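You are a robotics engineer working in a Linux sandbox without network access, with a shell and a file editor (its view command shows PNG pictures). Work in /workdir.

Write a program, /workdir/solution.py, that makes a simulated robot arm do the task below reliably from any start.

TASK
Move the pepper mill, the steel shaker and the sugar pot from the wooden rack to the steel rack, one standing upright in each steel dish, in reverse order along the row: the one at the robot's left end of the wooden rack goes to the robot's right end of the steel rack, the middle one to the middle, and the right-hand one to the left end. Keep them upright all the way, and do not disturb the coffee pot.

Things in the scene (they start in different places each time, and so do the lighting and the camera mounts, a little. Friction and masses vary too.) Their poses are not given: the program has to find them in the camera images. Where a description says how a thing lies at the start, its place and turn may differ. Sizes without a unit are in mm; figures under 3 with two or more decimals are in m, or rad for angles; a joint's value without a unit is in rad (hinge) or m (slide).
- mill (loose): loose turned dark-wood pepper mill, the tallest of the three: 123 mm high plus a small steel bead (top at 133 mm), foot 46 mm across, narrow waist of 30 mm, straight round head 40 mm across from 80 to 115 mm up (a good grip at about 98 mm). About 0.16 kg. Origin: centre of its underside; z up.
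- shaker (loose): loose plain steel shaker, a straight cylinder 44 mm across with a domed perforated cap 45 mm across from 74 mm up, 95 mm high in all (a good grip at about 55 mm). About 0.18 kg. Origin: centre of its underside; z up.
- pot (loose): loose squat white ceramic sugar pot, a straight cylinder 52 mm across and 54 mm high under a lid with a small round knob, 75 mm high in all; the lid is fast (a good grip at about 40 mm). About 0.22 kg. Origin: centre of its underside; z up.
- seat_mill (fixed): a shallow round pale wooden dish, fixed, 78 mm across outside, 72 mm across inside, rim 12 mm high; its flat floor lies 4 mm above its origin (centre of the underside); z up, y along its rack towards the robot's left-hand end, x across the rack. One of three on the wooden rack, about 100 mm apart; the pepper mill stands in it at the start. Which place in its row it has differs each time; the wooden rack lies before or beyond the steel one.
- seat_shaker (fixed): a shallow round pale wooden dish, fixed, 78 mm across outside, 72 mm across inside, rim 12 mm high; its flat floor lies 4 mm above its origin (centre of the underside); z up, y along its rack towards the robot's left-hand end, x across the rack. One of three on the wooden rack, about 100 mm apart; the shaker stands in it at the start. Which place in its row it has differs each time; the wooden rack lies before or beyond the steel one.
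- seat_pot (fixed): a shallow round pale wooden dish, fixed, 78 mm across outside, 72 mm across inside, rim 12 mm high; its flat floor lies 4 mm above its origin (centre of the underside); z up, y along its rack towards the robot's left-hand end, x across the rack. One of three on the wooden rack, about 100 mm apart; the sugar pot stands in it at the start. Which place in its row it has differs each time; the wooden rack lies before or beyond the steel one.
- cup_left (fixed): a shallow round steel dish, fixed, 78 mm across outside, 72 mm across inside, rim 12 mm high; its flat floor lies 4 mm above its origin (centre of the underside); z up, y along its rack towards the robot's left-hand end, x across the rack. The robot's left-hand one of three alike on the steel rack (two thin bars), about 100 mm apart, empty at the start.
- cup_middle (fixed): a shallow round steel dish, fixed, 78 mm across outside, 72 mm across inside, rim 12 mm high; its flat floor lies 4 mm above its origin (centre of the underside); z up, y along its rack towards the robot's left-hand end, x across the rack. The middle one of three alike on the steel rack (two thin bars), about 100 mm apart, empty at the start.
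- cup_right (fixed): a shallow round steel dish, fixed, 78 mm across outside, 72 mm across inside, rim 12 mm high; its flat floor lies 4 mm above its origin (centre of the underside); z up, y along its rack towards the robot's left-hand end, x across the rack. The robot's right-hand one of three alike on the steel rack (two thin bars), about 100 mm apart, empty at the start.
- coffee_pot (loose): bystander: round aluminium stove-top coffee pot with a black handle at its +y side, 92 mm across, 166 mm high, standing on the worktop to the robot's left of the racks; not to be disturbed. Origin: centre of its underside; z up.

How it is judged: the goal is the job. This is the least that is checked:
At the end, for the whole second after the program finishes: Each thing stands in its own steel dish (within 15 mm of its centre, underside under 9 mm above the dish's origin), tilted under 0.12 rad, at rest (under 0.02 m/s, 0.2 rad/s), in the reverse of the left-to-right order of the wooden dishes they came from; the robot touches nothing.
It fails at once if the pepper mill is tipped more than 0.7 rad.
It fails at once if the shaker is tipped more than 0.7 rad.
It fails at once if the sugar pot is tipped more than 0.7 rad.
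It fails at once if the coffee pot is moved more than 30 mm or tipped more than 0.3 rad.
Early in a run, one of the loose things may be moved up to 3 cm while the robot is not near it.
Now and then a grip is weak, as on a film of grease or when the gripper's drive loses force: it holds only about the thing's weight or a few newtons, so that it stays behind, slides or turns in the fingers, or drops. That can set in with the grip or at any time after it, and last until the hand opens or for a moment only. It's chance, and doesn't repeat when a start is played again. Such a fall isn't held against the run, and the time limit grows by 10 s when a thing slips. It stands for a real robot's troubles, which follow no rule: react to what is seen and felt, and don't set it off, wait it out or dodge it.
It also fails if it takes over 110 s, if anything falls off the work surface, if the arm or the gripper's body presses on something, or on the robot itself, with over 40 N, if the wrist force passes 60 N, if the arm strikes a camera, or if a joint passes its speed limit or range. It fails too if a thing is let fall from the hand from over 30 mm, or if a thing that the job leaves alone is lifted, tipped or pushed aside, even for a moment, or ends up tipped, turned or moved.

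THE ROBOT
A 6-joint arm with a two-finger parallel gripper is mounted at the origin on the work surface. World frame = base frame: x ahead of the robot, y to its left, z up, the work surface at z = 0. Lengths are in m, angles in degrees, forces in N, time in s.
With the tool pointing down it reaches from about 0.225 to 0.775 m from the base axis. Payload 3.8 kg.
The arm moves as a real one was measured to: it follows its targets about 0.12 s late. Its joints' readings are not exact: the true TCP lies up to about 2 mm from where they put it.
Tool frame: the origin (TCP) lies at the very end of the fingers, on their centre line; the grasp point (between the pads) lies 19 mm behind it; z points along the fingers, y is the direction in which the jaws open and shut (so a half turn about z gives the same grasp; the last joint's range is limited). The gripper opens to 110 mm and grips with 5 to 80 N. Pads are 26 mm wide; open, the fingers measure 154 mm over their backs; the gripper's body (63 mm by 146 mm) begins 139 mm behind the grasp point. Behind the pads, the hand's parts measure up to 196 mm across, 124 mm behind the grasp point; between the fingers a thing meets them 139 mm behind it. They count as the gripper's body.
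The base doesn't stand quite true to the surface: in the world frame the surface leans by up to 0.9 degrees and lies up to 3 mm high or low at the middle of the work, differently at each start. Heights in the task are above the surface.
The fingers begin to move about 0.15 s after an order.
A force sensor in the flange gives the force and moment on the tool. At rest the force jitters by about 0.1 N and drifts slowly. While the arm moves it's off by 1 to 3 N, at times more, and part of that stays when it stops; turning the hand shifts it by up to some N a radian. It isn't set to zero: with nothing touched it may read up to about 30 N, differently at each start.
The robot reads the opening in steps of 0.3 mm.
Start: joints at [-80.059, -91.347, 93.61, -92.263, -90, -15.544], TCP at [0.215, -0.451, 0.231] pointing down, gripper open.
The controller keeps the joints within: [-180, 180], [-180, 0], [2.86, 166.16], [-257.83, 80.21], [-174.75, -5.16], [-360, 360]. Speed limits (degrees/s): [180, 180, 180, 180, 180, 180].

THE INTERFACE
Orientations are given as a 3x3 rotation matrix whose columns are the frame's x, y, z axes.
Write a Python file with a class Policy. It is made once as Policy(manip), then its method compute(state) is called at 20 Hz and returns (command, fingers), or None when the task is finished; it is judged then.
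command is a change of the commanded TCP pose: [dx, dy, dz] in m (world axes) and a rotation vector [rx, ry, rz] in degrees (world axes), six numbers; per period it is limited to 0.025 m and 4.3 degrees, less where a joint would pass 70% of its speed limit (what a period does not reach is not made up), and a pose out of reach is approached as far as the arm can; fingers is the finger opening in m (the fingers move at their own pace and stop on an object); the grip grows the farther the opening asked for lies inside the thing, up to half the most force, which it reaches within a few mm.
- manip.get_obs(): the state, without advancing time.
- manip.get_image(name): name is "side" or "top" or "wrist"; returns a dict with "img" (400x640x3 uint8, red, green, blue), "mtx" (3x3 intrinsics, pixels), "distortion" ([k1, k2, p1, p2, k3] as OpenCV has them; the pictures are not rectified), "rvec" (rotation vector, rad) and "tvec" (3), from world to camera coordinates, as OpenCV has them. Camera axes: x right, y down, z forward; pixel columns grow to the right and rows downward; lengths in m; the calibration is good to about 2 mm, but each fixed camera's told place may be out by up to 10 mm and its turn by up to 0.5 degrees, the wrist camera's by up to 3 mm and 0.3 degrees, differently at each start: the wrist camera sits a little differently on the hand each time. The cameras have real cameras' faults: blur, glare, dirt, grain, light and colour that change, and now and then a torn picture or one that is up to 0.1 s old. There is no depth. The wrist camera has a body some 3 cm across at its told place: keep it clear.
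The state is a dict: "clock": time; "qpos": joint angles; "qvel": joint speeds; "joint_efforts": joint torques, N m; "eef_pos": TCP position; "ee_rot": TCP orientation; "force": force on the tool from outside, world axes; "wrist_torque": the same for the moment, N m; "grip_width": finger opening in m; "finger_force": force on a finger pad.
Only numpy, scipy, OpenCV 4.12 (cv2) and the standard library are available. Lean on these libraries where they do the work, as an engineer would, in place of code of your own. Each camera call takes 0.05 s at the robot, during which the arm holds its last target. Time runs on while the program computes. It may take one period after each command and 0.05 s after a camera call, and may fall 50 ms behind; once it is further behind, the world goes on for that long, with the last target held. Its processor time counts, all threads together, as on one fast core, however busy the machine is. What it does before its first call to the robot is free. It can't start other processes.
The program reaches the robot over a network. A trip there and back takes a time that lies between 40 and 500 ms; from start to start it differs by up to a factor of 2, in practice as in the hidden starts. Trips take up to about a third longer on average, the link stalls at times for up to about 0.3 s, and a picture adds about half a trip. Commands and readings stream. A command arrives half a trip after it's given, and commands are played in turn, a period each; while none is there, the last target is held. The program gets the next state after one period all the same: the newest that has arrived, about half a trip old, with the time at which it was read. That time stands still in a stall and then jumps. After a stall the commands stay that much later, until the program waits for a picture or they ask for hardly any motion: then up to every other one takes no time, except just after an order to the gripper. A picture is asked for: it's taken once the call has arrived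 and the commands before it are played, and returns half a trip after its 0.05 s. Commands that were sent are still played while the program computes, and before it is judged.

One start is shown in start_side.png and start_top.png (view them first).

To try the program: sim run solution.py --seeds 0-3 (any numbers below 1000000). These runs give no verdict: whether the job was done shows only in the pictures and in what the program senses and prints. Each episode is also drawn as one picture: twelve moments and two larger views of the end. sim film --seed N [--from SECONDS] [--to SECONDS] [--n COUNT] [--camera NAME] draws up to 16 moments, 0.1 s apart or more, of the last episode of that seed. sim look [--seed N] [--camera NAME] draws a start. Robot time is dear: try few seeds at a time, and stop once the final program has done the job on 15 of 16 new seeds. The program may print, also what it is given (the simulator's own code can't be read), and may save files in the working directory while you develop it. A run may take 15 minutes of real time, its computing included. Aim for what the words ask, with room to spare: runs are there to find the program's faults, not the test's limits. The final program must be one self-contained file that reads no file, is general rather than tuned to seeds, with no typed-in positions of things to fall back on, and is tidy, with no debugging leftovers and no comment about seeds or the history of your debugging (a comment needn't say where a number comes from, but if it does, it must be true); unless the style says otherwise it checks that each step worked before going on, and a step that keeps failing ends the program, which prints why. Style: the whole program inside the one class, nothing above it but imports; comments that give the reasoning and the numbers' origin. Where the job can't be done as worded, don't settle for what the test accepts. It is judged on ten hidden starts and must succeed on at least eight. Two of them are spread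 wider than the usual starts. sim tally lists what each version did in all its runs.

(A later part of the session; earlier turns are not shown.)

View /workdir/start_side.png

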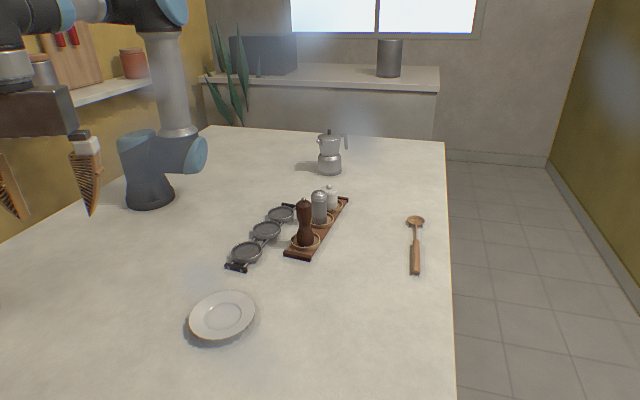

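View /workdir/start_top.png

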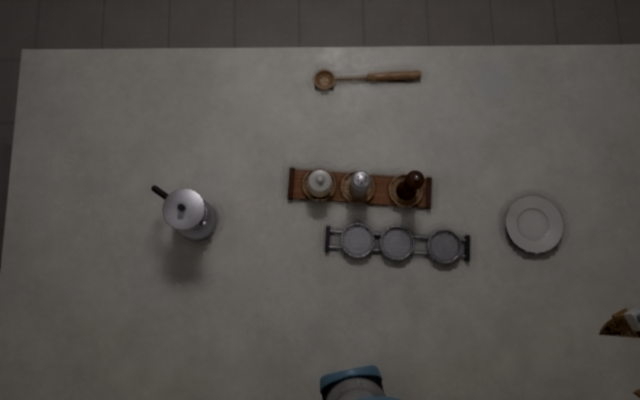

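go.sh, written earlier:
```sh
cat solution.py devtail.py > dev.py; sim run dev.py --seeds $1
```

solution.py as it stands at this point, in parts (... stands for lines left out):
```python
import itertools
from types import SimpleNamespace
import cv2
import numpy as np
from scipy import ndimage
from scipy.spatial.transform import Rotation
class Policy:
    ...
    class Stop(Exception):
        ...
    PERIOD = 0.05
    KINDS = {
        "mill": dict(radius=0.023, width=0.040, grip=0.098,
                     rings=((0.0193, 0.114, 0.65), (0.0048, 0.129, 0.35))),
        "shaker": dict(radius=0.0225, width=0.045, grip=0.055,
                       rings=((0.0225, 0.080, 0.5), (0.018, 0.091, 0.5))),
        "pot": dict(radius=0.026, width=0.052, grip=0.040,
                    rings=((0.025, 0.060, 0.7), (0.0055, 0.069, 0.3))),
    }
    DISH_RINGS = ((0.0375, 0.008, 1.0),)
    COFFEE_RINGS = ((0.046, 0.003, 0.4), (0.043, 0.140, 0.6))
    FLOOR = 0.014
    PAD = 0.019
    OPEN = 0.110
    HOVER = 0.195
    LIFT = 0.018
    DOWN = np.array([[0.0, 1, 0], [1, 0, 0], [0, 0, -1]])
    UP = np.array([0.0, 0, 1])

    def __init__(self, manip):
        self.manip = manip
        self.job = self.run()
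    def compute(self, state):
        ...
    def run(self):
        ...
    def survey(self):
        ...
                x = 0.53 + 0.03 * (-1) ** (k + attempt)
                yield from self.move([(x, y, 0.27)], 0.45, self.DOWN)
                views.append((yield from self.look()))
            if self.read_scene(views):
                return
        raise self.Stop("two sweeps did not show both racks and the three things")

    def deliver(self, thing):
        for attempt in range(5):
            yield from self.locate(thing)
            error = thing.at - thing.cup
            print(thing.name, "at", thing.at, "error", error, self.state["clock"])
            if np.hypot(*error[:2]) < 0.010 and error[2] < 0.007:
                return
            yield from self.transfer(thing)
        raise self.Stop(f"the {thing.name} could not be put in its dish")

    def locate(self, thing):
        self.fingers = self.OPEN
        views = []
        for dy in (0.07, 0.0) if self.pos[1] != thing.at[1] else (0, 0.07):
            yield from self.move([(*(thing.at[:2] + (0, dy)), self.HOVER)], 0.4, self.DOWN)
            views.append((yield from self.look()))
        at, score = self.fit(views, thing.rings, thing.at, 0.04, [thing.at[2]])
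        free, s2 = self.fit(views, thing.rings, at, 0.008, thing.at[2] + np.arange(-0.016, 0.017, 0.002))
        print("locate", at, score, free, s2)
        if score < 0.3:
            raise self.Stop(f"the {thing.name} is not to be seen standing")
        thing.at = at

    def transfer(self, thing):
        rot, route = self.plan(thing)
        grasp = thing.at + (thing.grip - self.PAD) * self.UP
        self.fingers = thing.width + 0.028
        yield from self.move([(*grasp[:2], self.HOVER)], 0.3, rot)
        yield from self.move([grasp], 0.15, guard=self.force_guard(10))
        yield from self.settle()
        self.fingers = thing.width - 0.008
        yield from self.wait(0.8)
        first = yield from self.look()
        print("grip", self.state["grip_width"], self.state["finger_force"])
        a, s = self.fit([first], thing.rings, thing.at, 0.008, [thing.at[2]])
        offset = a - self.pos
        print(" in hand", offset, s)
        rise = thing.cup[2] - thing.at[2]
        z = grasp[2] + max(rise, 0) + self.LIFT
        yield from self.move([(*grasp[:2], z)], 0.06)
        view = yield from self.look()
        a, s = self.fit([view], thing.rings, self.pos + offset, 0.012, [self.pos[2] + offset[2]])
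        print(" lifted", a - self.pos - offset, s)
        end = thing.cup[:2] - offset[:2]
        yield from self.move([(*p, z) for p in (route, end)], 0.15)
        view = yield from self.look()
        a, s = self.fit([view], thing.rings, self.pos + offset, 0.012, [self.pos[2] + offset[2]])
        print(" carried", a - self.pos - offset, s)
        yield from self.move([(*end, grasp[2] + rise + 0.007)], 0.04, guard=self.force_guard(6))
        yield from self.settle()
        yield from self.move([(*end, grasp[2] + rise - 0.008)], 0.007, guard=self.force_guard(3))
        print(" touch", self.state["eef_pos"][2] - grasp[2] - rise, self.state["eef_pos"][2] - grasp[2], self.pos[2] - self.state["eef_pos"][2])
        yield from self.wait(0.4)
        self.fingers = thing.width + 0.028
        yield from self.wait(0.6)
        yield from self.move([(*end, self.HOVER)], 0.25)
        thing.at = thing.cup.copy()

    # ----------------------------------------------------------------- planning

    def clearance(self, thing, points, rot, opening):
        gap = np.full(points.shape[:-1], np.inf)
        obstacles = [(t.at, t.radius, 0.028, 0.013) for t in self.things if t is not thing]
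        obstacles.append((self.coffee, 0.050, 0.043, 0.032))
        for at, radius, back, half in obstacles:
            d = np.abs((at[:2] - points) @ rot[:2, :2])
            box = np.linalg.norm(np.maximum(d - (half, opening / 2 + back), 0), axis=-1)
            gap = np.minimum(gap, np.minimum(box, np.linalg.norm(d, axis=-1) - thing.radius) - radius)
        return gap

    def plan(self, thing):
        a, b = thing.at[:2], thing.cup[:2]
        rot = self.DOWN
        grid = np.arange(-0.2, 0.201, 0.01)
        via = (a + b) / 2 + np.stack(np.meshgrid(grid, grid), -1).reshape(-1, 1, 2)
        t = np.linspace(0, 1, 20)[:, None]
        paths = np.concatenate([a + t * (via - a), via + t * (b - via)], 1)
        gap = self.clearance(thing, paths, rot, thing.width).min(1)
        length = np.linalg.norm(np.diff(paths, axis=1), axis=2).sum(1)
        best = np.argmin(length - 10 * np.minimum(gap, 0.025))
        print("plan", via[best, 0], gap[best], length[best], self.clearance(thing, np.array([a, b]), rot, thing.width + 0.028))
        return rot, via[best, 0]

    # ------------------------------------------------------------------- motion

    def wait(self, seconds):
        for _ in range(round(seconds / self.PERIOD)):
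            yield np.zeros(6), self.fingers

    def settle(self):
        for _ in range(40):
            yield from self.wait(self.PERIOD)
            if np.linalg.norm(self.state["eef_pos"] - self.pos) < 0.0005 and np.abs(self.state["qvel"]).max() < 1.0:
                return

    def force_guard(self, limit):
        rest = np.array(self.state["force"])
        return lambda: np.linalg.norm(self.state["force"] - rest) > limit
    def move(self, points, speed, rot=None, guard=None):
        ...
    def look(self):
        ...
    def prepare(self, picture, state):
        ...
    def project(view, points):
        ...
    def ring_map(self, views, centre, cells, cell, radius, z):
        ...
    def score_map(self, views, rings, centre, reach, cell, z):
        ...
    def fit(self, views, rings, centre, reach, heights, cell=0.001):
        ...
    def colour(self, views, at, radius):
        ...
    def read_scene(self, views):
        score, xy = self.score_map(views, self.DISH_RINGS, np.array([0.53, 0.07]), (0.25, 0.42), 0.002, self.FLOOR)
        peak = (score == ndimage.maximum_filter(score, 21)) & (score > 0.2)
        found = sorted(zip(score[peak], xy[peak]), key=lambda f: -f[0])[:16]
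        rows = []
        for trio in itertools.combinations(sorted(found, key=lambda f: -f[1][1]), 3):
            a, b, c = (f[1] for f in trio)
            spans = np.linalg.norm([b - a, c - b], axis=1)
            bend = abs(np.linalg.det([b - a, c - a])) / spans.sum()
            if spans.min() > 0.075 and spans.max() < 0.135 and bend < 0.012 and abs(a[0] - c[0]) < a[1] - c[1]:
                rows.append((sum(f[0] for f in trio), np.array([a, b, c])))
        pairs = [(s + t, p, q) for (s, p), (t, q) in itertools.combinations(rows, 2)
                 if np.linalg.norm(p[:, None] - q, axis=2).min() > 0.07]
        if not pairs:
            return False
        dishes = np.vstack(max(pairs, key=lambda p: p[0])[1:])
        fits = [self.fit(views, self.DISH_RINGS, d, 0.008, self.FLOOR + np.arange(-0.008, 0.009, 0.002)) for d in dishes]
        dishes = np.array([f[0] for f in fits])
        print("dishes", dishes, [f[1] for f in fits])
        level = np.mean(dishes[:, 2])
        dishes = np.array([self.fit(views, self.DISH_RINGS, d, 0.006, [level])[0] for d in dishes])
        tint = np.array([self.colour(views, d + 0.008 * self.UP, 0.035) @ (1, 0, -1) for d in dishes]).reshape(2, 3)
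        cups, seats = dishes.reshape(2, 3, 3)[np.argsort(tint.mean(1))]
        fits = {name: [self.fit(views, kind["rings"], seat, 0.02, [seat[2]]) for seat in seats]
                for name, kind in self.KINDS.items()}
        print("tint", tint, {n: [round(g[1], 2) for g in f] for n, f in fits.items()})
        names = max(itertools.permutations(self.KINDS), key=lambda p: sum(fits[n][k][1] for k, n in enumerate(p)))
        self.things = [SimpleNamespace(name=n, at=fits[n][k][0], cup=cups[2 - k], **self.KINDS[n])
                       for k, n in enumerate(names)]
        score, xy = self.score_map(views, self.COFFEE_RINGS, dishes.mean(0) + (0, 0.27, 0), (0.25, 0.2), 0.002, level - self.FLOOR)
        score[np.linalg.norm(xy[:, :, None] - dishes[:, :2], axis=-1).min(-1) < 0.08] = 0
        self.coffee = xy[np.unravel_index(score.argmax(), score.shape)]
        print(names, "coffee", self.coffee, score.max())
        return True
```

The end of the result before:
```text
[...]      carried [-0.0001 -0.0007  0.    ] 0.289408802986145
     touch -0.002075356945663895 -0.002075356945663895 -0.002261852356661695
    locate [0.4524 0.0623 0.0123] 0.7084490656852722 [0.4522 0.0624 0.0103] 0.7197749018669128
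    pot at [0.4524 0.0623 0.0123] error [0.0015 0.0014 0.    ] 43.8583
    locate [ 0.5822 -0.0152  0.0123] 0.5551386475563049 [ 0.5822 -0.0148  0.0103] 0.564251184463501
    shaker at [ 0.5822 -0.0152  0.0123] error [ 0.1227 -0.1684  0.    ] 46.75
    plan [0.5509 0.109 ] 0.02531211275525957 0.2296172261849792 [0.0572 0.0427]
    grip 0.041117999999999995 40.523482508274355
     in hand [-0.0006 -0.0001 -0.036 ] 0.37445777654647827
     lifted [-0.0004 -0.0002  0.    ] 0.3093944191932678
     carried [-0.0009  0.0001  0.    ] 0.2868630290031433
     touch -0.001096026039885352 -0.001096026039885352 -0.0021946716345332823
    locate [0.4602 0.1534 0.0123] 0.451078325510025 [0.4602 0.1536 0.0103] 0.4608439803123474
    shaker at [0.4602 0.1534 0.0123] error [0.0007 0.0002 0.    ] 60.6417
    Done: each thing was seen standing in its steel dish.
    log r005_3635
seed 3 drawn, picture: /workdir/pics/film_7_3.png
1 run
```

```bash
cd /workdir; python3 -c "import matplotlib" ; cat > pl.py <<'E'
import pickle,sys,glob,numpy as np,cv2
L,P=pickle.load(open(glob.glob(f'data/{sys.argv[1]}*')[0],'rb'))
t0,t1=(float(sys.argv[2]),float(sys.argv[3])) if len(sys.argv)>2 else (0,200)
L=L[(L[:,0]>=t0)&(L[:,0]<=t1)]
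W=1800;rows=[]
F=L[:,4:7]-np.median(L[:,4:7],0);T=L[:,7:10]-np.median(L[:,7:10],0)
for name,Y,lo,hi in (('pos',L[:,1:4]-[.5,0,0],-.2,.3),('force',F,-6,6),('torque',T,-.6,.6),('width,cmd',L[:,[10,15]]*1000,20,115),('ff',L[:,11:12],0,50)):
    im=np.full((260,W,3),255,np.uint8);X=(L[:,0]-L[0,0])/(L[-1,0]-L[0,0])*W
    for t in range(int(L[0,0])+1,int(L[-1,0])+1):
        x=int((t-L[0,0])/(L[-1,0]-L[0,0])*W);cv2.line(im,(x,0),(x,260),(225,)*3);cv2.putText(im,str(t),(x,255),0,.35,0)
    for k in range(7): cv2.line(im,(0,int(k*260/6)),(W,int(k*260/6)),(225,)*3)
    for y,c in zip(Y.T,((0,0,255),(0,160,0),(255,0,0))): cv2.polylines(im,[np.c_[X,260*(hi-y)/(hi-lo)].astype(np.int32)],False,c,1,16)
    cv2.putText(im,f'{name} {lo}..{hi}',(5,15),0,.5,0);rows.append(im)
cv2.imwrite('m.png',np.vstack(rows))
I=[cv2.putText(p[0]['img'][...,::-1].copy(),f"{p[1]['clock']:.1f} {p[2]}",(5,20),0,.7,(0,255,0)) for p in P if t0<=p[1]['clock']<=t1][:15]
while len(I)%3 or not I: I.append(np.zeros((400,640,3),np.uint8))
cv2.imwrite('m2.png',np.vstack([np.hstack(I[i:i+3]) for i in range(0,len(I),3)]))
E
python3 pl.py r005 12 62
```

View /workdir/m.png

View /workdir/m2.png

View /workdir/pics/film_7_3.png

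```text
Traceback (most recent call last):
  File "<string>", line 1, in <module>
    import matplotlib
ModuleNotFoundError: No module named 'matplotlib'
```

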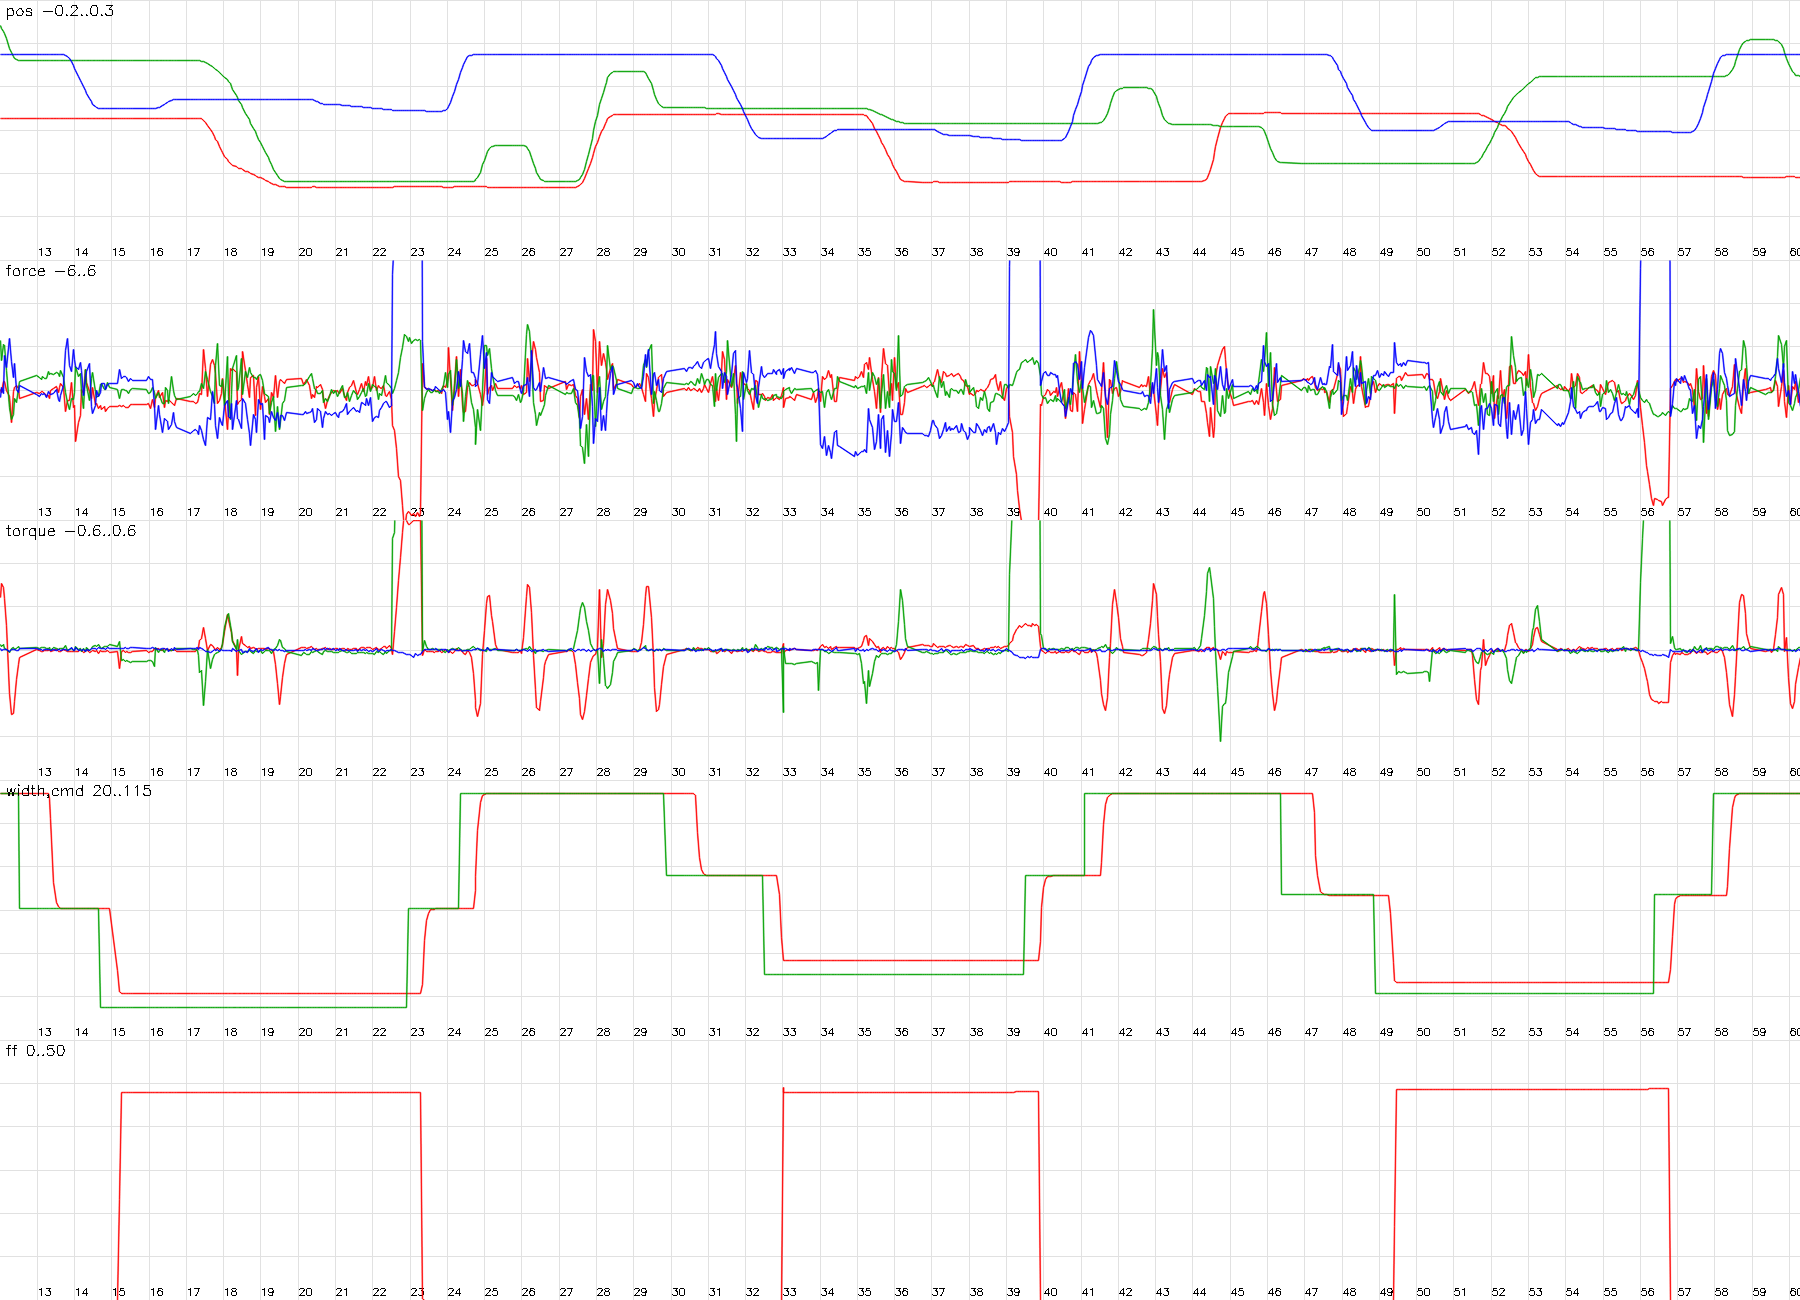

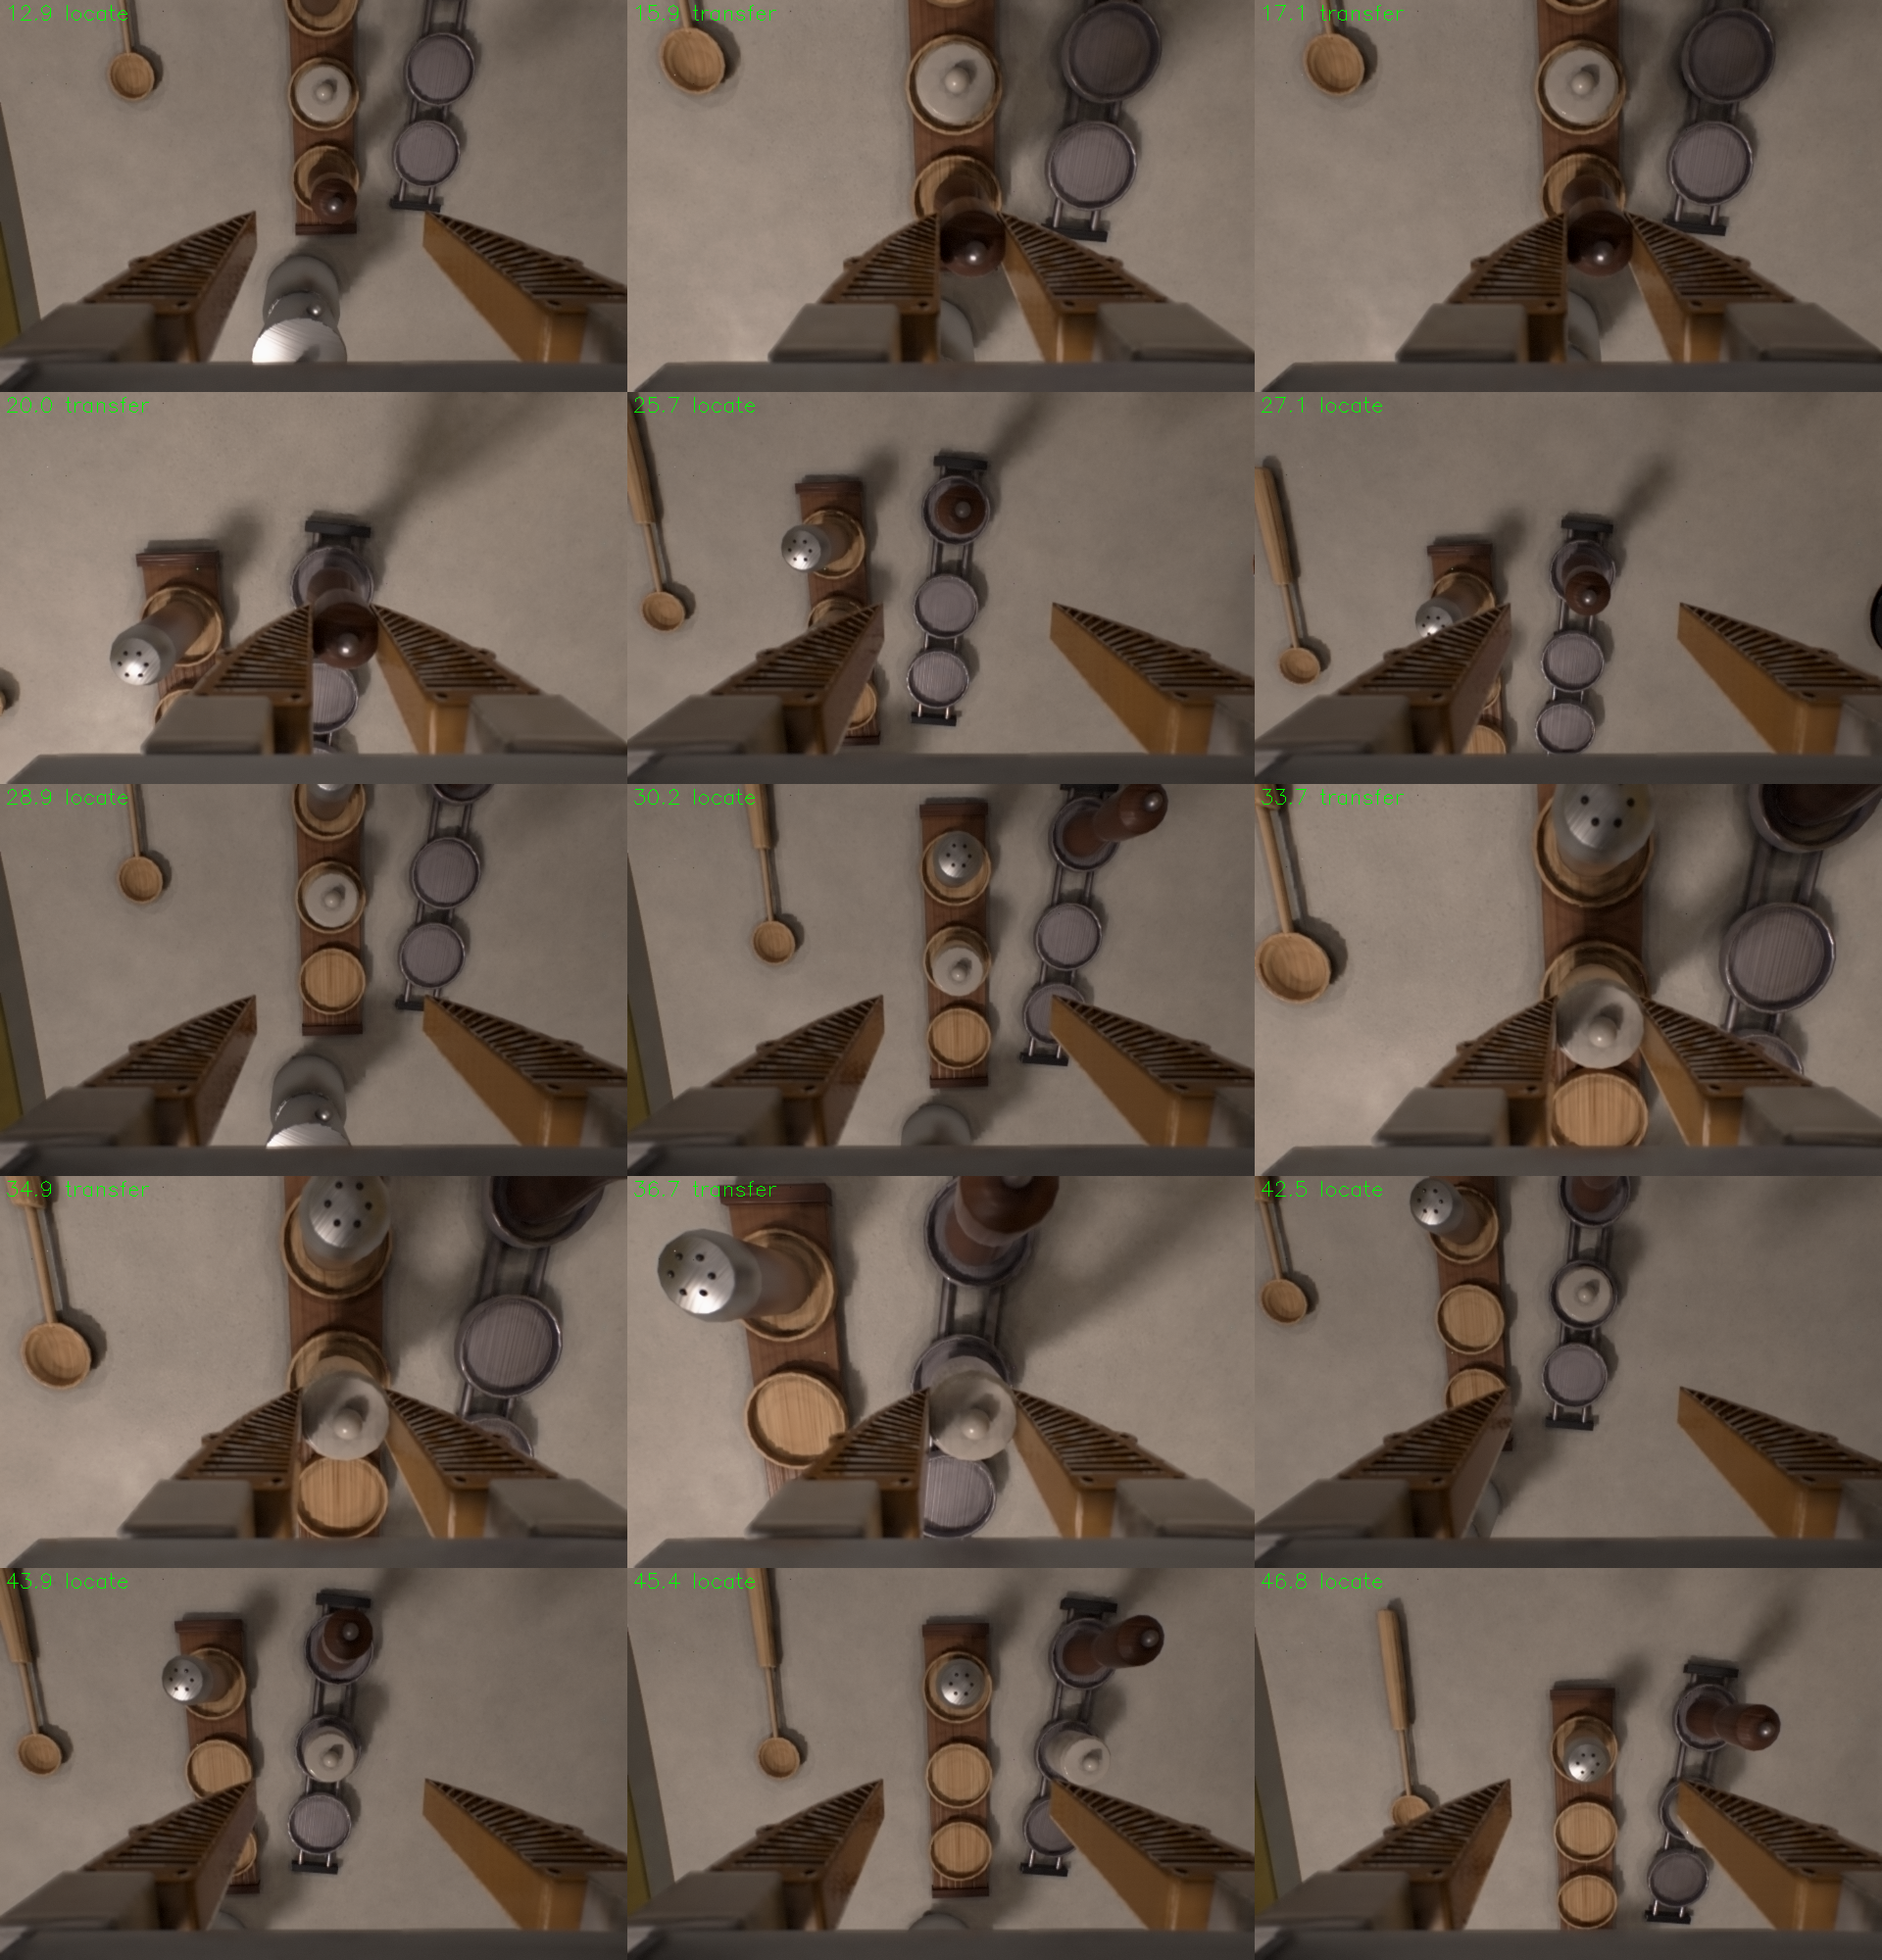

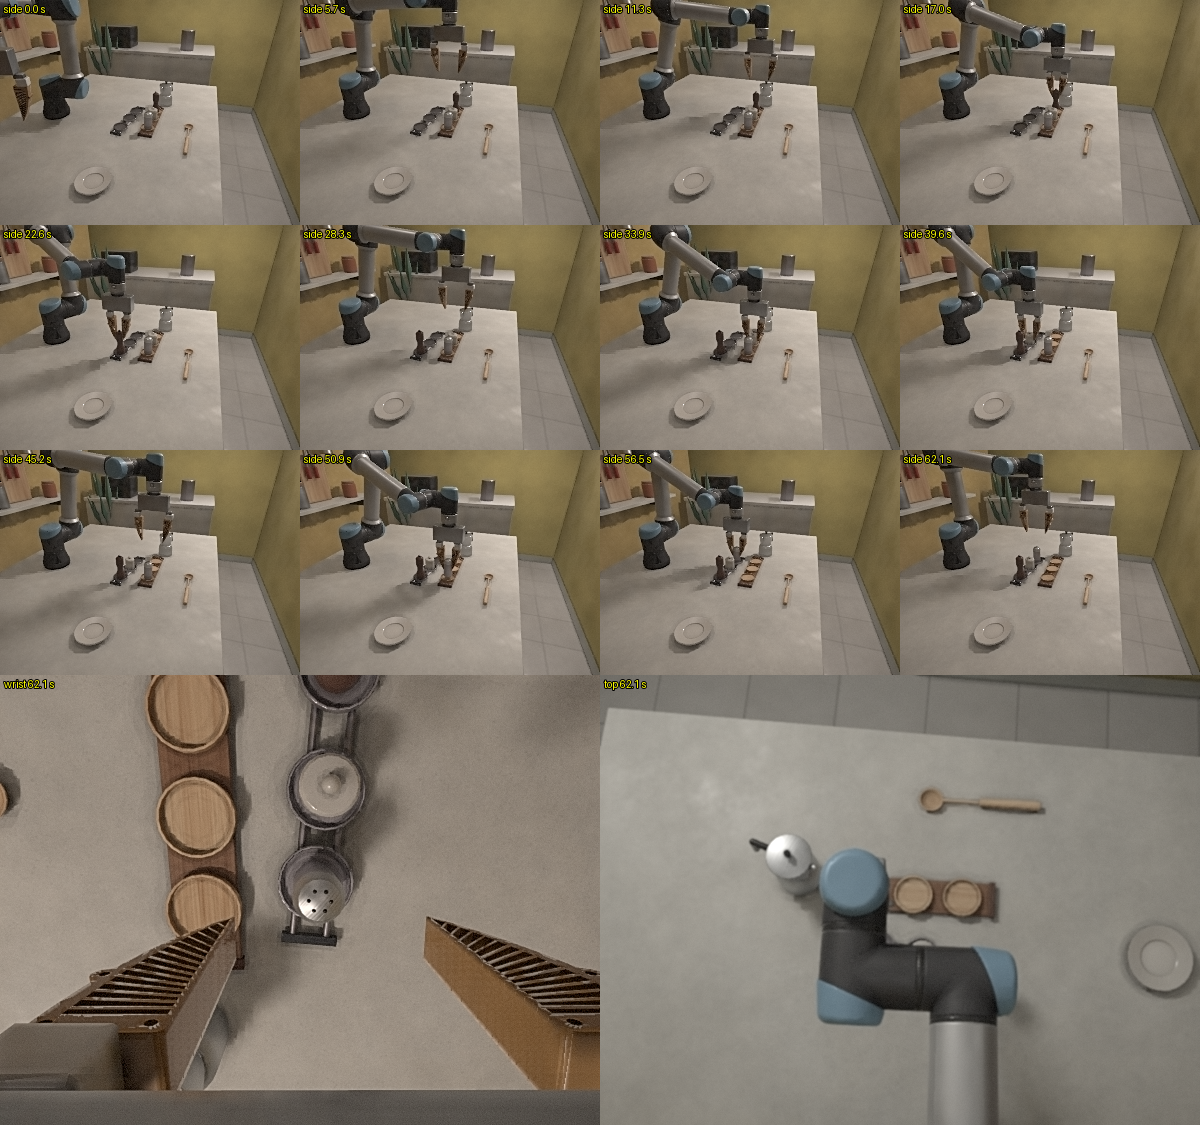

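```bash
cd /workdir; python3 - <<'E'
s=open('solution.py').read()
a=s.index('    def deliver('); b=s.index('    # ----------------------------------------------------------------- planning')
s=s[:a]+'''    def deliver(self, thing):
        for attempt in range(6):
            yield from self.locate(thing)
            error = thing.at - thing.cup
            print(thing.name, "error", error, self.state["clock"])
            if np.hypot(*error[:2]) < 0.010 and error[2] < 0.007:
                return
            yield from self.transfer(thing)
            self.fingers = thing.width + 0.028
            yield from self.until(lambda: self.state["grip_width"] > thing.width + 0.02, 2.0)
            yield from self.move([(*self.pos[:2], self.HOVER)], 0.25)
        raise self.Stop(f"the {thing.name} could not be put in its dish")

    def locate(self, thing):
        views = []
        spots = [(0, 0.07), (0, 0)]
        if np.linalg.norm(self.pos[:2] - thing.at[:2]) < 0.02:
            spots.reverse()
        for more, reach in ((spots, 0.04), ([(0.05, 0.12), (-0.05, 0.02)], 0.12)):
            for spot in more:
                yield from self.move([(*(thing.at[:2] + spot), self.HOVER)], 0.4, self.DOWN)
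                self.fingers = self.OPEN
                views.append((yield from self.look()))
            at, score = self.fit(views, thing.rings, thing.at, reach, self.level + np.array([-0.014, 0, 0.008]), 0.002)
            at, score = self.fit(views, thing.rings, at, 0.008, self.level + np.arange(-0.018, 0.013, 0.002))
            print(" locate", at - thing.at, round(score, 2))
            if score > 0.36:
                if np.linalg.norm(self.dishes[:, :2] - at[:2], axis=1).min() < 0.039 - thing.radius:
                    at = self.fit(views, thing.rings, at, 0.008, [self.level])[0]
                thing.at = at
                return
        raise self.Stop(f"the {thing.name} is not to be seen standing")

    def transfer(self, thing):
        rot, via = self.plan(thing)
        grasp = thing.at + (thing.grip - self.PAD) * self.UP
        grasp[2] = max(grasp[2], self.level + 0.016)
        self.fingers = thing.width + 0.028
        yield from self.move([(*grasp[:2], self.HOVER)], 0.3, rot)
        if not (yield from self.move([grasp], 0.15, guard=self.force_guard(10))):
            print(" BUMP")
            return
        yield from self.settle()
        self.fingers = thing.width - 0.010
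        yield from self.until(lambda: self.state["finger_force"] > 30, 1.5)
        view = yield from self.look()
        width = self.state["grip_width"]
        seen, s = self.fit([view], thing.rings, thing.at, 0.008, [thing.at[2]])
        offset = seen - self.pos
        print(" grip", round(width, 4), round(self.state["finger_force"], 1), offset, round(s, 2))
        if self.state["finger_force"] < 20:
            print(" WEAK")
            return
        floor = self.level - offset[2]
        z = max(floor, grasp[2]) + self.LIFT
        yield from self.move([(*grasp[:2], z)], 0.06)
        sag = yield from self.sag(thing, offset)
        if abs(sag) > 0.004 or self.state["finger_force"] < 20:
            print(" SLIP on lift")
            yield from self.lower(grasp[2])
            return
        end = thing.cup[:2] - offset[:2]
        pushed = self.force_guard(8)
        arrived = yield from self.move([(*via, z), (*end, z)], 0.15, guard=lambda: (
            pushed() or self.state["finger_force"] < 20 or abs(self.state["grip_width"] - width) > 0.001))
        sag = yield from self.sag(thing, offset)
        if not arrived or abs(sag) > 0.004:
            print(" SLIP in carry", arrived, self.state["clock"])
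        thing.at = np.r_[self.pos[:2] + offset[:2], self.level]
        if self.state["grip_width"] > thing.width - 0.007:
            yield from self.lower(floor if arrived else floor - self.FLOOR)

    def sag(self, thing, offset):
        view = yield from self.look()
        expected = self.pos + offset
        seen, s = self.fit([view], thing.rings, expected, 0.014, [expected[2]])
        sag = -((seen - expected) @ self.rot[:, 0]) * 2.7
        print(" sag", round(sag, 4), seen - expected, round(s, 2))
        return sag

    def lower(self, z):
        rest = self.state["force"][2]
        while self.pos[2] > z - 0.009 and self.state["force"][2] - rest < 4:
            lead = 0.0022 if self.pos[2] > z + 0.004 else 0.0012
            step = np.clip(self.pos[2] - (self.state["eef_pos"][2] - lead), 0, 0.001)
            self.pos = self.pos - step * self.UP
            yield np.r_[0, 0, -step, 0, 0, 0], self.fingers
        print(" touch", round(self.state["eef_pos"][2] - z, 4))
        yield from self.move([(*self.pos[:2], self.state["eef_pos"][2])], 0.02)

'''+s[b:]
s=s.replace('''    def settle(self):
        for _ in range(40):
            yield from self.wait(self.PERIOD)
            if np.linalg.norm(self.state["eef_pos"] - self.pos) < 0.0005 and np.abs(self.state["qvel"]).max() < 1.0:
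                return
''','''    def settle(self):
        yield from self.until(lambda: np.linalg.norm(self.state["eef_pos"] - self.pos) < 0.0005
                              and np.abs(self.state["qvel"]).max() < 1.0, 2.0)
''').replace('''    def wait(self, seconds):
        for _ in range(round(seconds / self.PERIOD)):
            yield np.zeros(6), self.fingers
''','''    def until(self, condition, seconds):
        for _ in range(round(seconds / self.PERIOD)):
            yield np.zeros(6), self.fingers
            if condition():
                return True
        return False
''').replace('''        print("dishes", dishes, [f[1] for f in fits])
        level = np.mean''','''        print("dishes", dishes.T, np.array([f[1] for f in fits]))
        self.level = level = np.mean''').replace("        dishes = np.array([self.fit(","        self.dishes = dishes = np.array([self.fit(").replace("LIFT = 0.018","LIFT = 0.019")
open('solution.py','w').write(s)
E
sh go.sh 20-25
```

```text
seed 20: ran (67.47 s, 1.12 s of it while the program computed)
  peaks (forces smoothed over 0.04 s; joint_speed as a share of its limit): {'wrist_N': 15.99, 'joint_speed': 0.42}
  printed:
    dishes [[ 0.4656  0.4806  0.4949  0.6398  0.6407  0.6454]
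     [ 0.0663 -0.0298 -0.1276 -0.071  -0.1806 -0.2824]
     [ 0.012   0.014   0.012   0.012   0.022   0.016 ]] [0.7424 0.7605 0.7453 0.5192 0.5838 0.5123]
    tint [[-0.0766 -0.0733 -0.0766]
     [ 0.4652  0.2901  0.3139]] {'mill': [0.73, 0.28, 0.41], 'shaker': [0.3, 0.56, 0.38], 'pot': [0.22, 0.31, 0.64]}
    ('mill', 'shaker', 'pot') coffee [0.5495 0.3658] 0.14465569
     locate [-0.0004 -0.0012  0.004 ] 0.69
    mill error [0.1433 0.056  0.    ] 13.3333
    plan [ 0.5669 -0.0996] 0.05425205232349537 0.15385608851626792 [0.0675 0.0727]
     grip 0.0371 40.0 [-0.0011 -0.0005 -0.079 ] 0.52
     sag -0.0003 [-0.0001  0.0001  0.    ] 0.55
     sag -0.0006 [-0.0001  0.0002  0.    ] 0.56
     touch -0.0008
     locate [0.0006 0.0004 0.002 ] 0.72
    mill error [0.0005 0.0006 0.    ] 26.9583
     locate [-0.0014 -0.0002  0.002 ] 0.63
    shaker error [ 0.1594 -0.1544  0.    ] 29.925
    plan [ 0.5805 -0.0772] 0.024831243523799548 0.23305395021413677 [0.0493 0.0526]
     grip 0.0409 40.0 [-0.0016  0.0008 -0.036 ] 0.35
     sag -0.0007 [0.     0.0003 0.    ] 0.34
     sag -0.0008 [0.0001 0.0003 0.    ] 0.42
     touch -0.0028
     locate [ 0.0006 -0.0013  0.002 ] 0.53
    shaker error [ 0.0005 -0.0011  0.    ] 45.35
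     locate [-0.0011  0.0001  0.006 ] 0.75
    pot error [ 0.1742 -0.3477  0.    ] 48.6417
    plan [0.5833 0.0123] 0.025256515657863778 0.42822668264729014 [0.138  0.0499]
     grip 0.0494 40.3 [-0.0032 -0.0005 -0.021 ] 0.4
     sag 0.0005 [ 0.0003 -0.0002  0.    ] 0.41
     sag -0.0026 [0.0002 0.001  0.    ] 0.41
     touch -0.0049
     locate [ 0.0012 -0.0006 -0.    ] 0.74
    pot error [ 0.0012 -0.0008  0.    ] 66.0
    Done: each thing was seen standing in its steel dish.
    log r006_8431
seed 21: ran (69.17 s, 1.14 s of it while the program computed)
  peaks (forces smoothed over 0.04 s; joint_speed as a share of its limit): {'wrist_N': 10.56, 'joint_speed': 0.42}
  printed:
    dishes [[ 0.6859  0.6763  0.6643  0.4392  0.4298  0.4182]
     [ 0.2051  0.1158  0.0094  0.0389 -0.0507 -0.1485]
     [ 0.012   0.012   0.014   0.016   0.02    0.02  ]] [0.7608 0.766  0.7565 0.6015 0.589  0.5304]
    tint [[-0.0051 -0.0454 -0.0154]
     [ 0.4327  0.6087  0.6158]] {'mill': [0.24, 0.24, 0.66], 'shaker': [0.34, 0.46, 0.26], 'pot': [0.62, 0.33, 0.31]}
    ('pot', 'shaker', 'mill') coffee [0.5995 0.3784] 0.47367024
     locate [ 0.0012 -0.0007  0.002 ] 0.75
    pot error [-0.216   0.0327  0.    ] 13.1583
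    plan [0.5559 0.0255] 0.045693066739629425 0.2184581820619968 [0.0457 0.148 ]
     grip 0.0494 39.9 [-0.0002  0.0001 -0.021 ] 0.34
     sag 0.0015 [-0.0003 -0.0006  0.    ] 0.3
     sag 0.0055 [ 0.0024 -0.002   0.    ] 0.25
     SLIP in carry True 19.9667
     touch -0.0028
     locate [ 0.0004 -0.0004 -0.004 ] 0.7
    pot error [ 0.0006 -0.0007  0.    ] 28.2333
     locate [ 0.0019 -0.0003  0.004 ] 0.47
    shaker error [-0.2416 -0.1665  0.    ] 31.4167
    plan [0.5644 0.0523] 0.02539024043088221 0.2942108431241407 [0.0521 0.0591]
     grip 0.0409 40.0 [-0.0007  0.0017 -0.036 ] 0.24
     sag -0.0011 [-0.0002  0.0004  0.    ] 0.27
     sag -0.0013 [-0.0001  0.0005  0.    ] 0.37
     touch -0.0045
     locate [ 0.0001 -0.0019 -0.002 ] 0.49
    shaker error [ 0.0002 -0.002   0.    ] 47.2917
     locate [ 0.0026 -0.0002  0.006 ] 0.65
    mill error [-0.2628 -0.3519  0.    ] 50.8833
    plan [0.5836 0.159 ] 0.025244524834534522 0.4572344170639548 [0.2037 0.0464]
     grip 0.0371 40.0 [-0.0008  0.0012 -0.079 ] 0.25
     sag -0.0005 [-0.0001  0.0002  0.    ] 0.28
     sag -0.0003 [-0.0005  0.0001  0.    ] 0.31
     touch -0.0059
     locate [ 0.0007 -0.002  -0.    ] 0.72
    mill error [ 0.0008 -0.002   0.    ] 67.7
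    Done: each thing was seen standing in its steel dish.
    log r006_5294
seed 22: ran (63.3 s, 1.18 s of it while the program computed)
  peaks (forces smoothed over 0.04 s; joint_speed as a share of its limit): {'wrist_N': 11.76, 'joint_speed': 0.42}
  printed:
    dishes [[ 0.6385  0.6422  0.6469  0.5068  0.5174  0.5281]
     [ 0.1854  0.076  -0.0217  0.1138  0.0145 -0.0867]
     [ 0.014   0.014   0.01    0.01    0.01    0.01  ]] [0.4907 0.5509 0.6047 0.7293 0.735  0.7025]
    tint [[ 0.3157  0.2347  0.385 ]
     [-0.0952 -0.0745 -0.085 ]] {'mill': [0.16, 0.2, 0.69], 'shaker': [0.29, 0.55, 0.25], 'pot': [0.57, 0.23, 0.23]}
    ('pot', 'shaker', 'mill') coffee [0.5842 0.3547] 0.44051427
     locate [ 0.0004 -0.0005 -0.002 ] 0.75
    pot error [0.1158 0.2722 0.    ] 12.225
    plan [0.5362 0.1191] 0.029021683747112434 0.3327677355352752 [0.059  0.0566]
     grip 0.0491 40.0 [ 0.0006 -0.0033 -0.021 ] 0.29
     sag 0.0013 [-0.0003 -0.0005  0.    ] 0.22
     sag -0.0009 [-0.0015  0.0003  0.    ] 0.29
     touch 0.0018
     locate [-0.0003  0.0037 -0.002 ] 0.67
    pot error [-0.0001  0.0036  0.    ] 25.65
     locate [ 0.0002 -0.0007 -0.002 ] 0.54
    shaker error [0.1251 0.0624 0.    ] 28.4333
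    plan [0.58   0.0455] 0.03220962281714266 0.13980509056415888 [0.0498 0.0498]
     grip 0.0398 39.9 [-0.0003  0.0001 -0.036 ] 0.31
     sag 0.001 [-0.0002 -0.0004  0.    ] 0.22
     sag -0.0004 [-0.0009  0.0002  0.    ] 0.24
     touch 0.001
     locate [-0.0006  0.     -0.002 ] 0.48
    shaker error [-0.0004 -0.0002  0.    ] 40.6333
     locate [ 0.0001 -0.0011  0.002 ] 0.72
    mill error [ 0.1458 -0.1324  0.    ] 43.3333
    plan [0.6101 0.0572] 0.02541938032771146 0.20469347913233488 [0.0541 0.0542]
     grip 0.0382 9.7 [-0.0006  0.0003 -0.079 ] 0.49
     WEAK
     locate [-0.0003  0.     -0.    ] 0.73
    mill error [ 0.1456 -0.1324  0.    ] 49.1417
    plan [0.6099 0.0572] 0.02536647285794301 0.2045044709322984 [0.0538 0.0542]
     grip 0.0363 40.0 [-0.0006  0.0001 -0.079 ] 0.48
     sag -0.0008 [-0.0001  0.0003  0.    ] 0.53
     sag -0.0004 [-0.0002  0.0001  0.    ] 0.55
     touch 0.0003
     locate [ 0.0004  0.0003 -0.002 ] 0.72
    mill error [ 0.0005 -0.0001  0.    ] 61.8667
    Done: each thing was seen standing in its steel dish.
    log r006_3088
seed 23: ran (67.62 s, 1.09 s of it while the program computed)
  peaks (forces smoothed over 0.04 s; joint_speed as a share of its limit): {'wrist_N': 9.03, 'joint_speed': 0.42}
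  printed:
    dishes [[ 0.5599  0.5468  0.5358  0.7122  0.7022  0.696 ]
     [ 0.0836 -0.0143 -0.1088  0.0786 -0.0302 -0.1191]
     [ 0.02    0.018   0.022   0.016   0.02    0.018 ]] [0.5087 0.5818 0.5985 0.7552 0.7477 0.7449]
    tint [[ 0.3116  0.3744  0.2876]
     [-0.0857 -0.1301 -0.0822]] {'mill': [0.17, 0.7, 0.34], 'shaker': [0.33, 0.31, 0.64], 'pot': [0.65, 0.26, 0.35]}
    ('pot', 'mill', 'shaker') coffee [0.5194 0.3297] 0.32044983
     locate [ 0.0005 -0.0015  0.002 ] 0.75
    pot error [-0.131   0.2026  0.    ] 12.7833
    plan [0.6402 0.0322] 0.025727533866002676 0.2524445853112866 [0.0535 0.0657]
     grip 0.0491 40.0 [ 0.0004 -0.0011 -0.021 ] 0.48
     sag 0.0002 [-0.0001 -0.0001  0.    ] 0.49
     sag 0.0025 [-0.0009 -0.0009  0.    ] 0.43
     touch 0.0023
     locate [-0.0008  0.0015 -0.    ] 0.68
    pot error [-0.0007  0.0017  0.    ] 26.4333
     locate [ 0.0003 -0.0008 -0.    ] 0.7
    mill error [-0.1544  0.0118  0.    ] 29.3333
    plan [ 0.6253 -0.0243] 0.03859989058132507 0.15484159964024113 [0.047  0.0386]
     grip 0.0379 11.7 [-0.0004 -0.0007 -0.079 ] 0.46
     WEAK
     locate [-0.0009 -0.0003  0.002 ] 0.71
    mill error [-0.1554  0.0118  0.    ] 35.3583
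    plan [ 0.6248 -0.0243] 0.03859989058132507 0.15584737822955894 [0.0469 0.0386]
     grip 0.036 40.0 [-0.0005 -0.0008 -0.079 ] 0.46
     sag 0.0001 [-0.0001 -0.      0.    ] 0.51
     sag 0.0002 [-0.0002 -0.0001  0.    ] 0.56
     touch 0.0008
     locate [-0.0001  0.0005  0.002 ] 0.78
    mill error [-0.0002  0.0009  0.    ] 48.7583
     locate [ 0.0002 -0.0008 -0.002 ] 0.61
    shaker error [-0.1717 -0.1902  0.    ] 51.8
    plan [0.6155 0.0236] 0.028243415352299385 0.2654551473405476 [0.0648 0.0629]
     grip 0.0398 40.1 [-0.0007  0.0003 -0.036 ] 0.38
     sag -0.0 [0.0002 0.     0.    ] 0.44
     sag 0.0003 [ 0.0003 -0.0001  0.    ] 0.44
     touch -0.0006
     locate [-0.0007 -0.0002 -0.002 ] 0.53
    shaker error [-0.0005 -0.0004  0.    ] 66.1333
    Done: each thing was seen standing in its steel dish.
    log r006_10085
seed 24: ran (58.17 s, 1.14 s of it while the program computed)
  peaks (forces smoothed over 0.04 s; joint_speed as a share of its limit): {'wrist_N': 13.98, 'joint_speed': 0.42}
  printed:
    dishes [[ 0.6074  0.6082  0.6088  0.4744  0.4623  0.4504]
     [ 0.063  -0.0355 -0.1421  0.0138 -0.0904 -0.1817]
     [ 0.014   0.012   0.012   0.01    0.01    0.006 ]] [0.6303 0.5474 0.6042 0.7373 0.7169 0.6905]
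    tint [[ 0.2159  0.374   0.441 ]
     [ 0.0598 -0.0014 -0.0029]] {'mill': [0.21, 0.21, 0.64], 'shaker': [0.53, 0.4, 0.32], 'pot': [0.25, 0.68, 0.27]}
    ('shaker', 'pot', 'mill') coffee [0.5956 0.3659] 0.3335651
     locate [-0.0005 -0.0009  0.006 ] 0.54
    shaker error [0.1522 0.2475 0.    ] 11.75
    plan [0.5081 0.0226] 0.029425749855690162 0.3169173392604265 [0.0477 0.0716]
     grip 0.0409 40.0 [ 0.0017  0.0005 -0.036 ] 0.24
     sag 0.0 [-0.0013 -0.      0.    ] 0.25
     sag 0.0014 [-0.0013 -0.0005  0.    ] 0.15
     touch -0.0045
     locate [-0.0001 -0.0009 -0.004 ] 0.45
    shaker error [-0.     -0.0012  0.    ] 26.15
     locate [ 0.0003 -0.001   0.002 ] 0.7
    pot error [0.1435 0.0599 0.    ] 28.8917
    plan [ 0.534  -0.0605] 0.04394927926640357 0.15550535615858205 [0.0603 0.0439]
     grip 0.0491 39.8 [ 0.0023 -0.0009 -0.021 ] 0.44
     sag 0.0015 [-0.0002 -0.0006  0.    ] 0.37
     sag -0.0003 [-0.0002  0.0001  0.    ] 0.34
     touch -0.002
     locate [-0.0001  0.001  -0.002 ] 0.67
    pot error [0.0002 0.0007 0.    ] 41.525
     locate [ 0.0004 -0.001   0.002 ] 0.71
    mill error [ 0.1322 -0.1542  0.    ] 44.1333
    plan [ 0.5506 -0.0434] 0.024810836453758405 0.20729181073868935 [0.0646 0.0551]
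     grip 0.0371 40.0 [ 0.002   0.0007 -0.079 ] 0.42
     sag 0.0005 [-0.     -0.0002  0.    ] 0.48
     sag -0.0001 [-0.  0.  0.] 0.52
     touch 0.0005
     locate [-0.0014 -0.0011  0.002 ] 0.72
    mill error [-0.0015 -0.0008  0.    ] 56.6833
    Done: each thing was seen standing in its steel dish.
    log r010_988
seed 25: ran (60.01 s, 1.05 s of it while the program computed)
  peaks (forces smoothed over 0.04 s; joint_speed as a share of its limit): {'wrist_N': 10.05, 'joint_speed': 0.42}
  printed:
    dishes [[ 0.6583  0.6672  0.6753  0.4253  0.4204  0.4175]
     [ 0.0755 -0.0273 -0.1208  0.0211 -0.0889 -0.1907]
     [ 0.01    0.012   0.014   0.018   0.014   0.016 ]] [0.7733 0.7693 0.772  0.5714 0.5365 0.5398]
    tint [[-0.0311 -0.0635 -0.0387]
     [ 0.2458  0.4265  0.3803]] {'mill': [0.2, 0.63, 0.33], 'shaker': [0.44, 0.27, 0.39], 'pot': [0.27, 0.23, 0.67]}
    ('shaker', 'mill', 'pot') coffee [0.4815 0.4055] 0.36220375
     locate [ 0.0014 -0.0001 -0.    ] 0.56
    shaker error [-0.2449  0.1365  0.    ] 11.8333
    plan [ 0.5528 -0.0526] 0.04118333255063878 0.28038754465536575 [0.0635 0.169 ]
     grip 0.0409 40.0 [ 0.0027  0.0015 -0.036 ] 0.34
     sag 0.0001 [-0.0001 -0.      0.    ] 0.39
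     sag 0.0014 [-0.     -0.0005  0.    ] 0.35
     touch -0.0024
     locate [ 0.0001 -0.0016 -0.002 ] 0.51
    shaker error [ 0.0002 -0.002   0.    ] 25.1
     locate [0.0013 0.0001 0.006 ] 0.74
    mill error [-0.2466 -0.0649  0.    ] 27.9167
    plan [ 0.5434 -0.0597] 0.04732853225534841 0.25498921162826127 [0.0493 0.0504]
     grip 0.0371 40.0 [ 0.0021  0.0013 -0.079 ] 0.5
     sag 0.001 [ 0.0001 -0.0004  0.    ] 0.49
     sag 0.0009 [ 0.0001 -0.0003  0.    ] 0.52
     touch -0.0035
     locate [-0.0003 -0.0019  0.002 ] 0.73
    mill error [-0.0004 -0.0017  0.    ] 41.0583
     locate [0.0012 0.0004 0.004 ] 0.75
    pot error [-0.2361 -0.2652  0.    ] 43.8667
    plan [0.5693 0.013 ] 0.025550218683033928 0.3589975409297753 [0.1713 0.0559]
     grip 0.0491 41.2 [ 0.0025  0.0012 -0.021 ] 0.46
     sag 0.0012 [-0.0001 -0.0005  0.    ] 0.43
     sag 0.0004 [ 0.0001 -0.0002  0.    ] 0.46
     touch -0.0038
     locate [ 0.0012 -0.0026  0.004 ] 0.76
    pot error [ 0.0008 -0.0022  0.    ] 58.5833
    Done: each thing was seen standing in its steel dish.
    log r010_1098
seed 20 drawn, picture: /workdir/pics/film_13_20.png
seed 21 drawn, picture: /workdir/pics/film_13_21.png
seed 22 drawn, picture: /workdir/pics/film_13_22.png
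seed 23 drawn, picture: /workdir/pics/film_13_23.png
seed 24 drawn, picture: /workdir/pics/film_13_24.png
seed 25 drawn, picture: /workdir/pics/film_13_25.png
6 run
```

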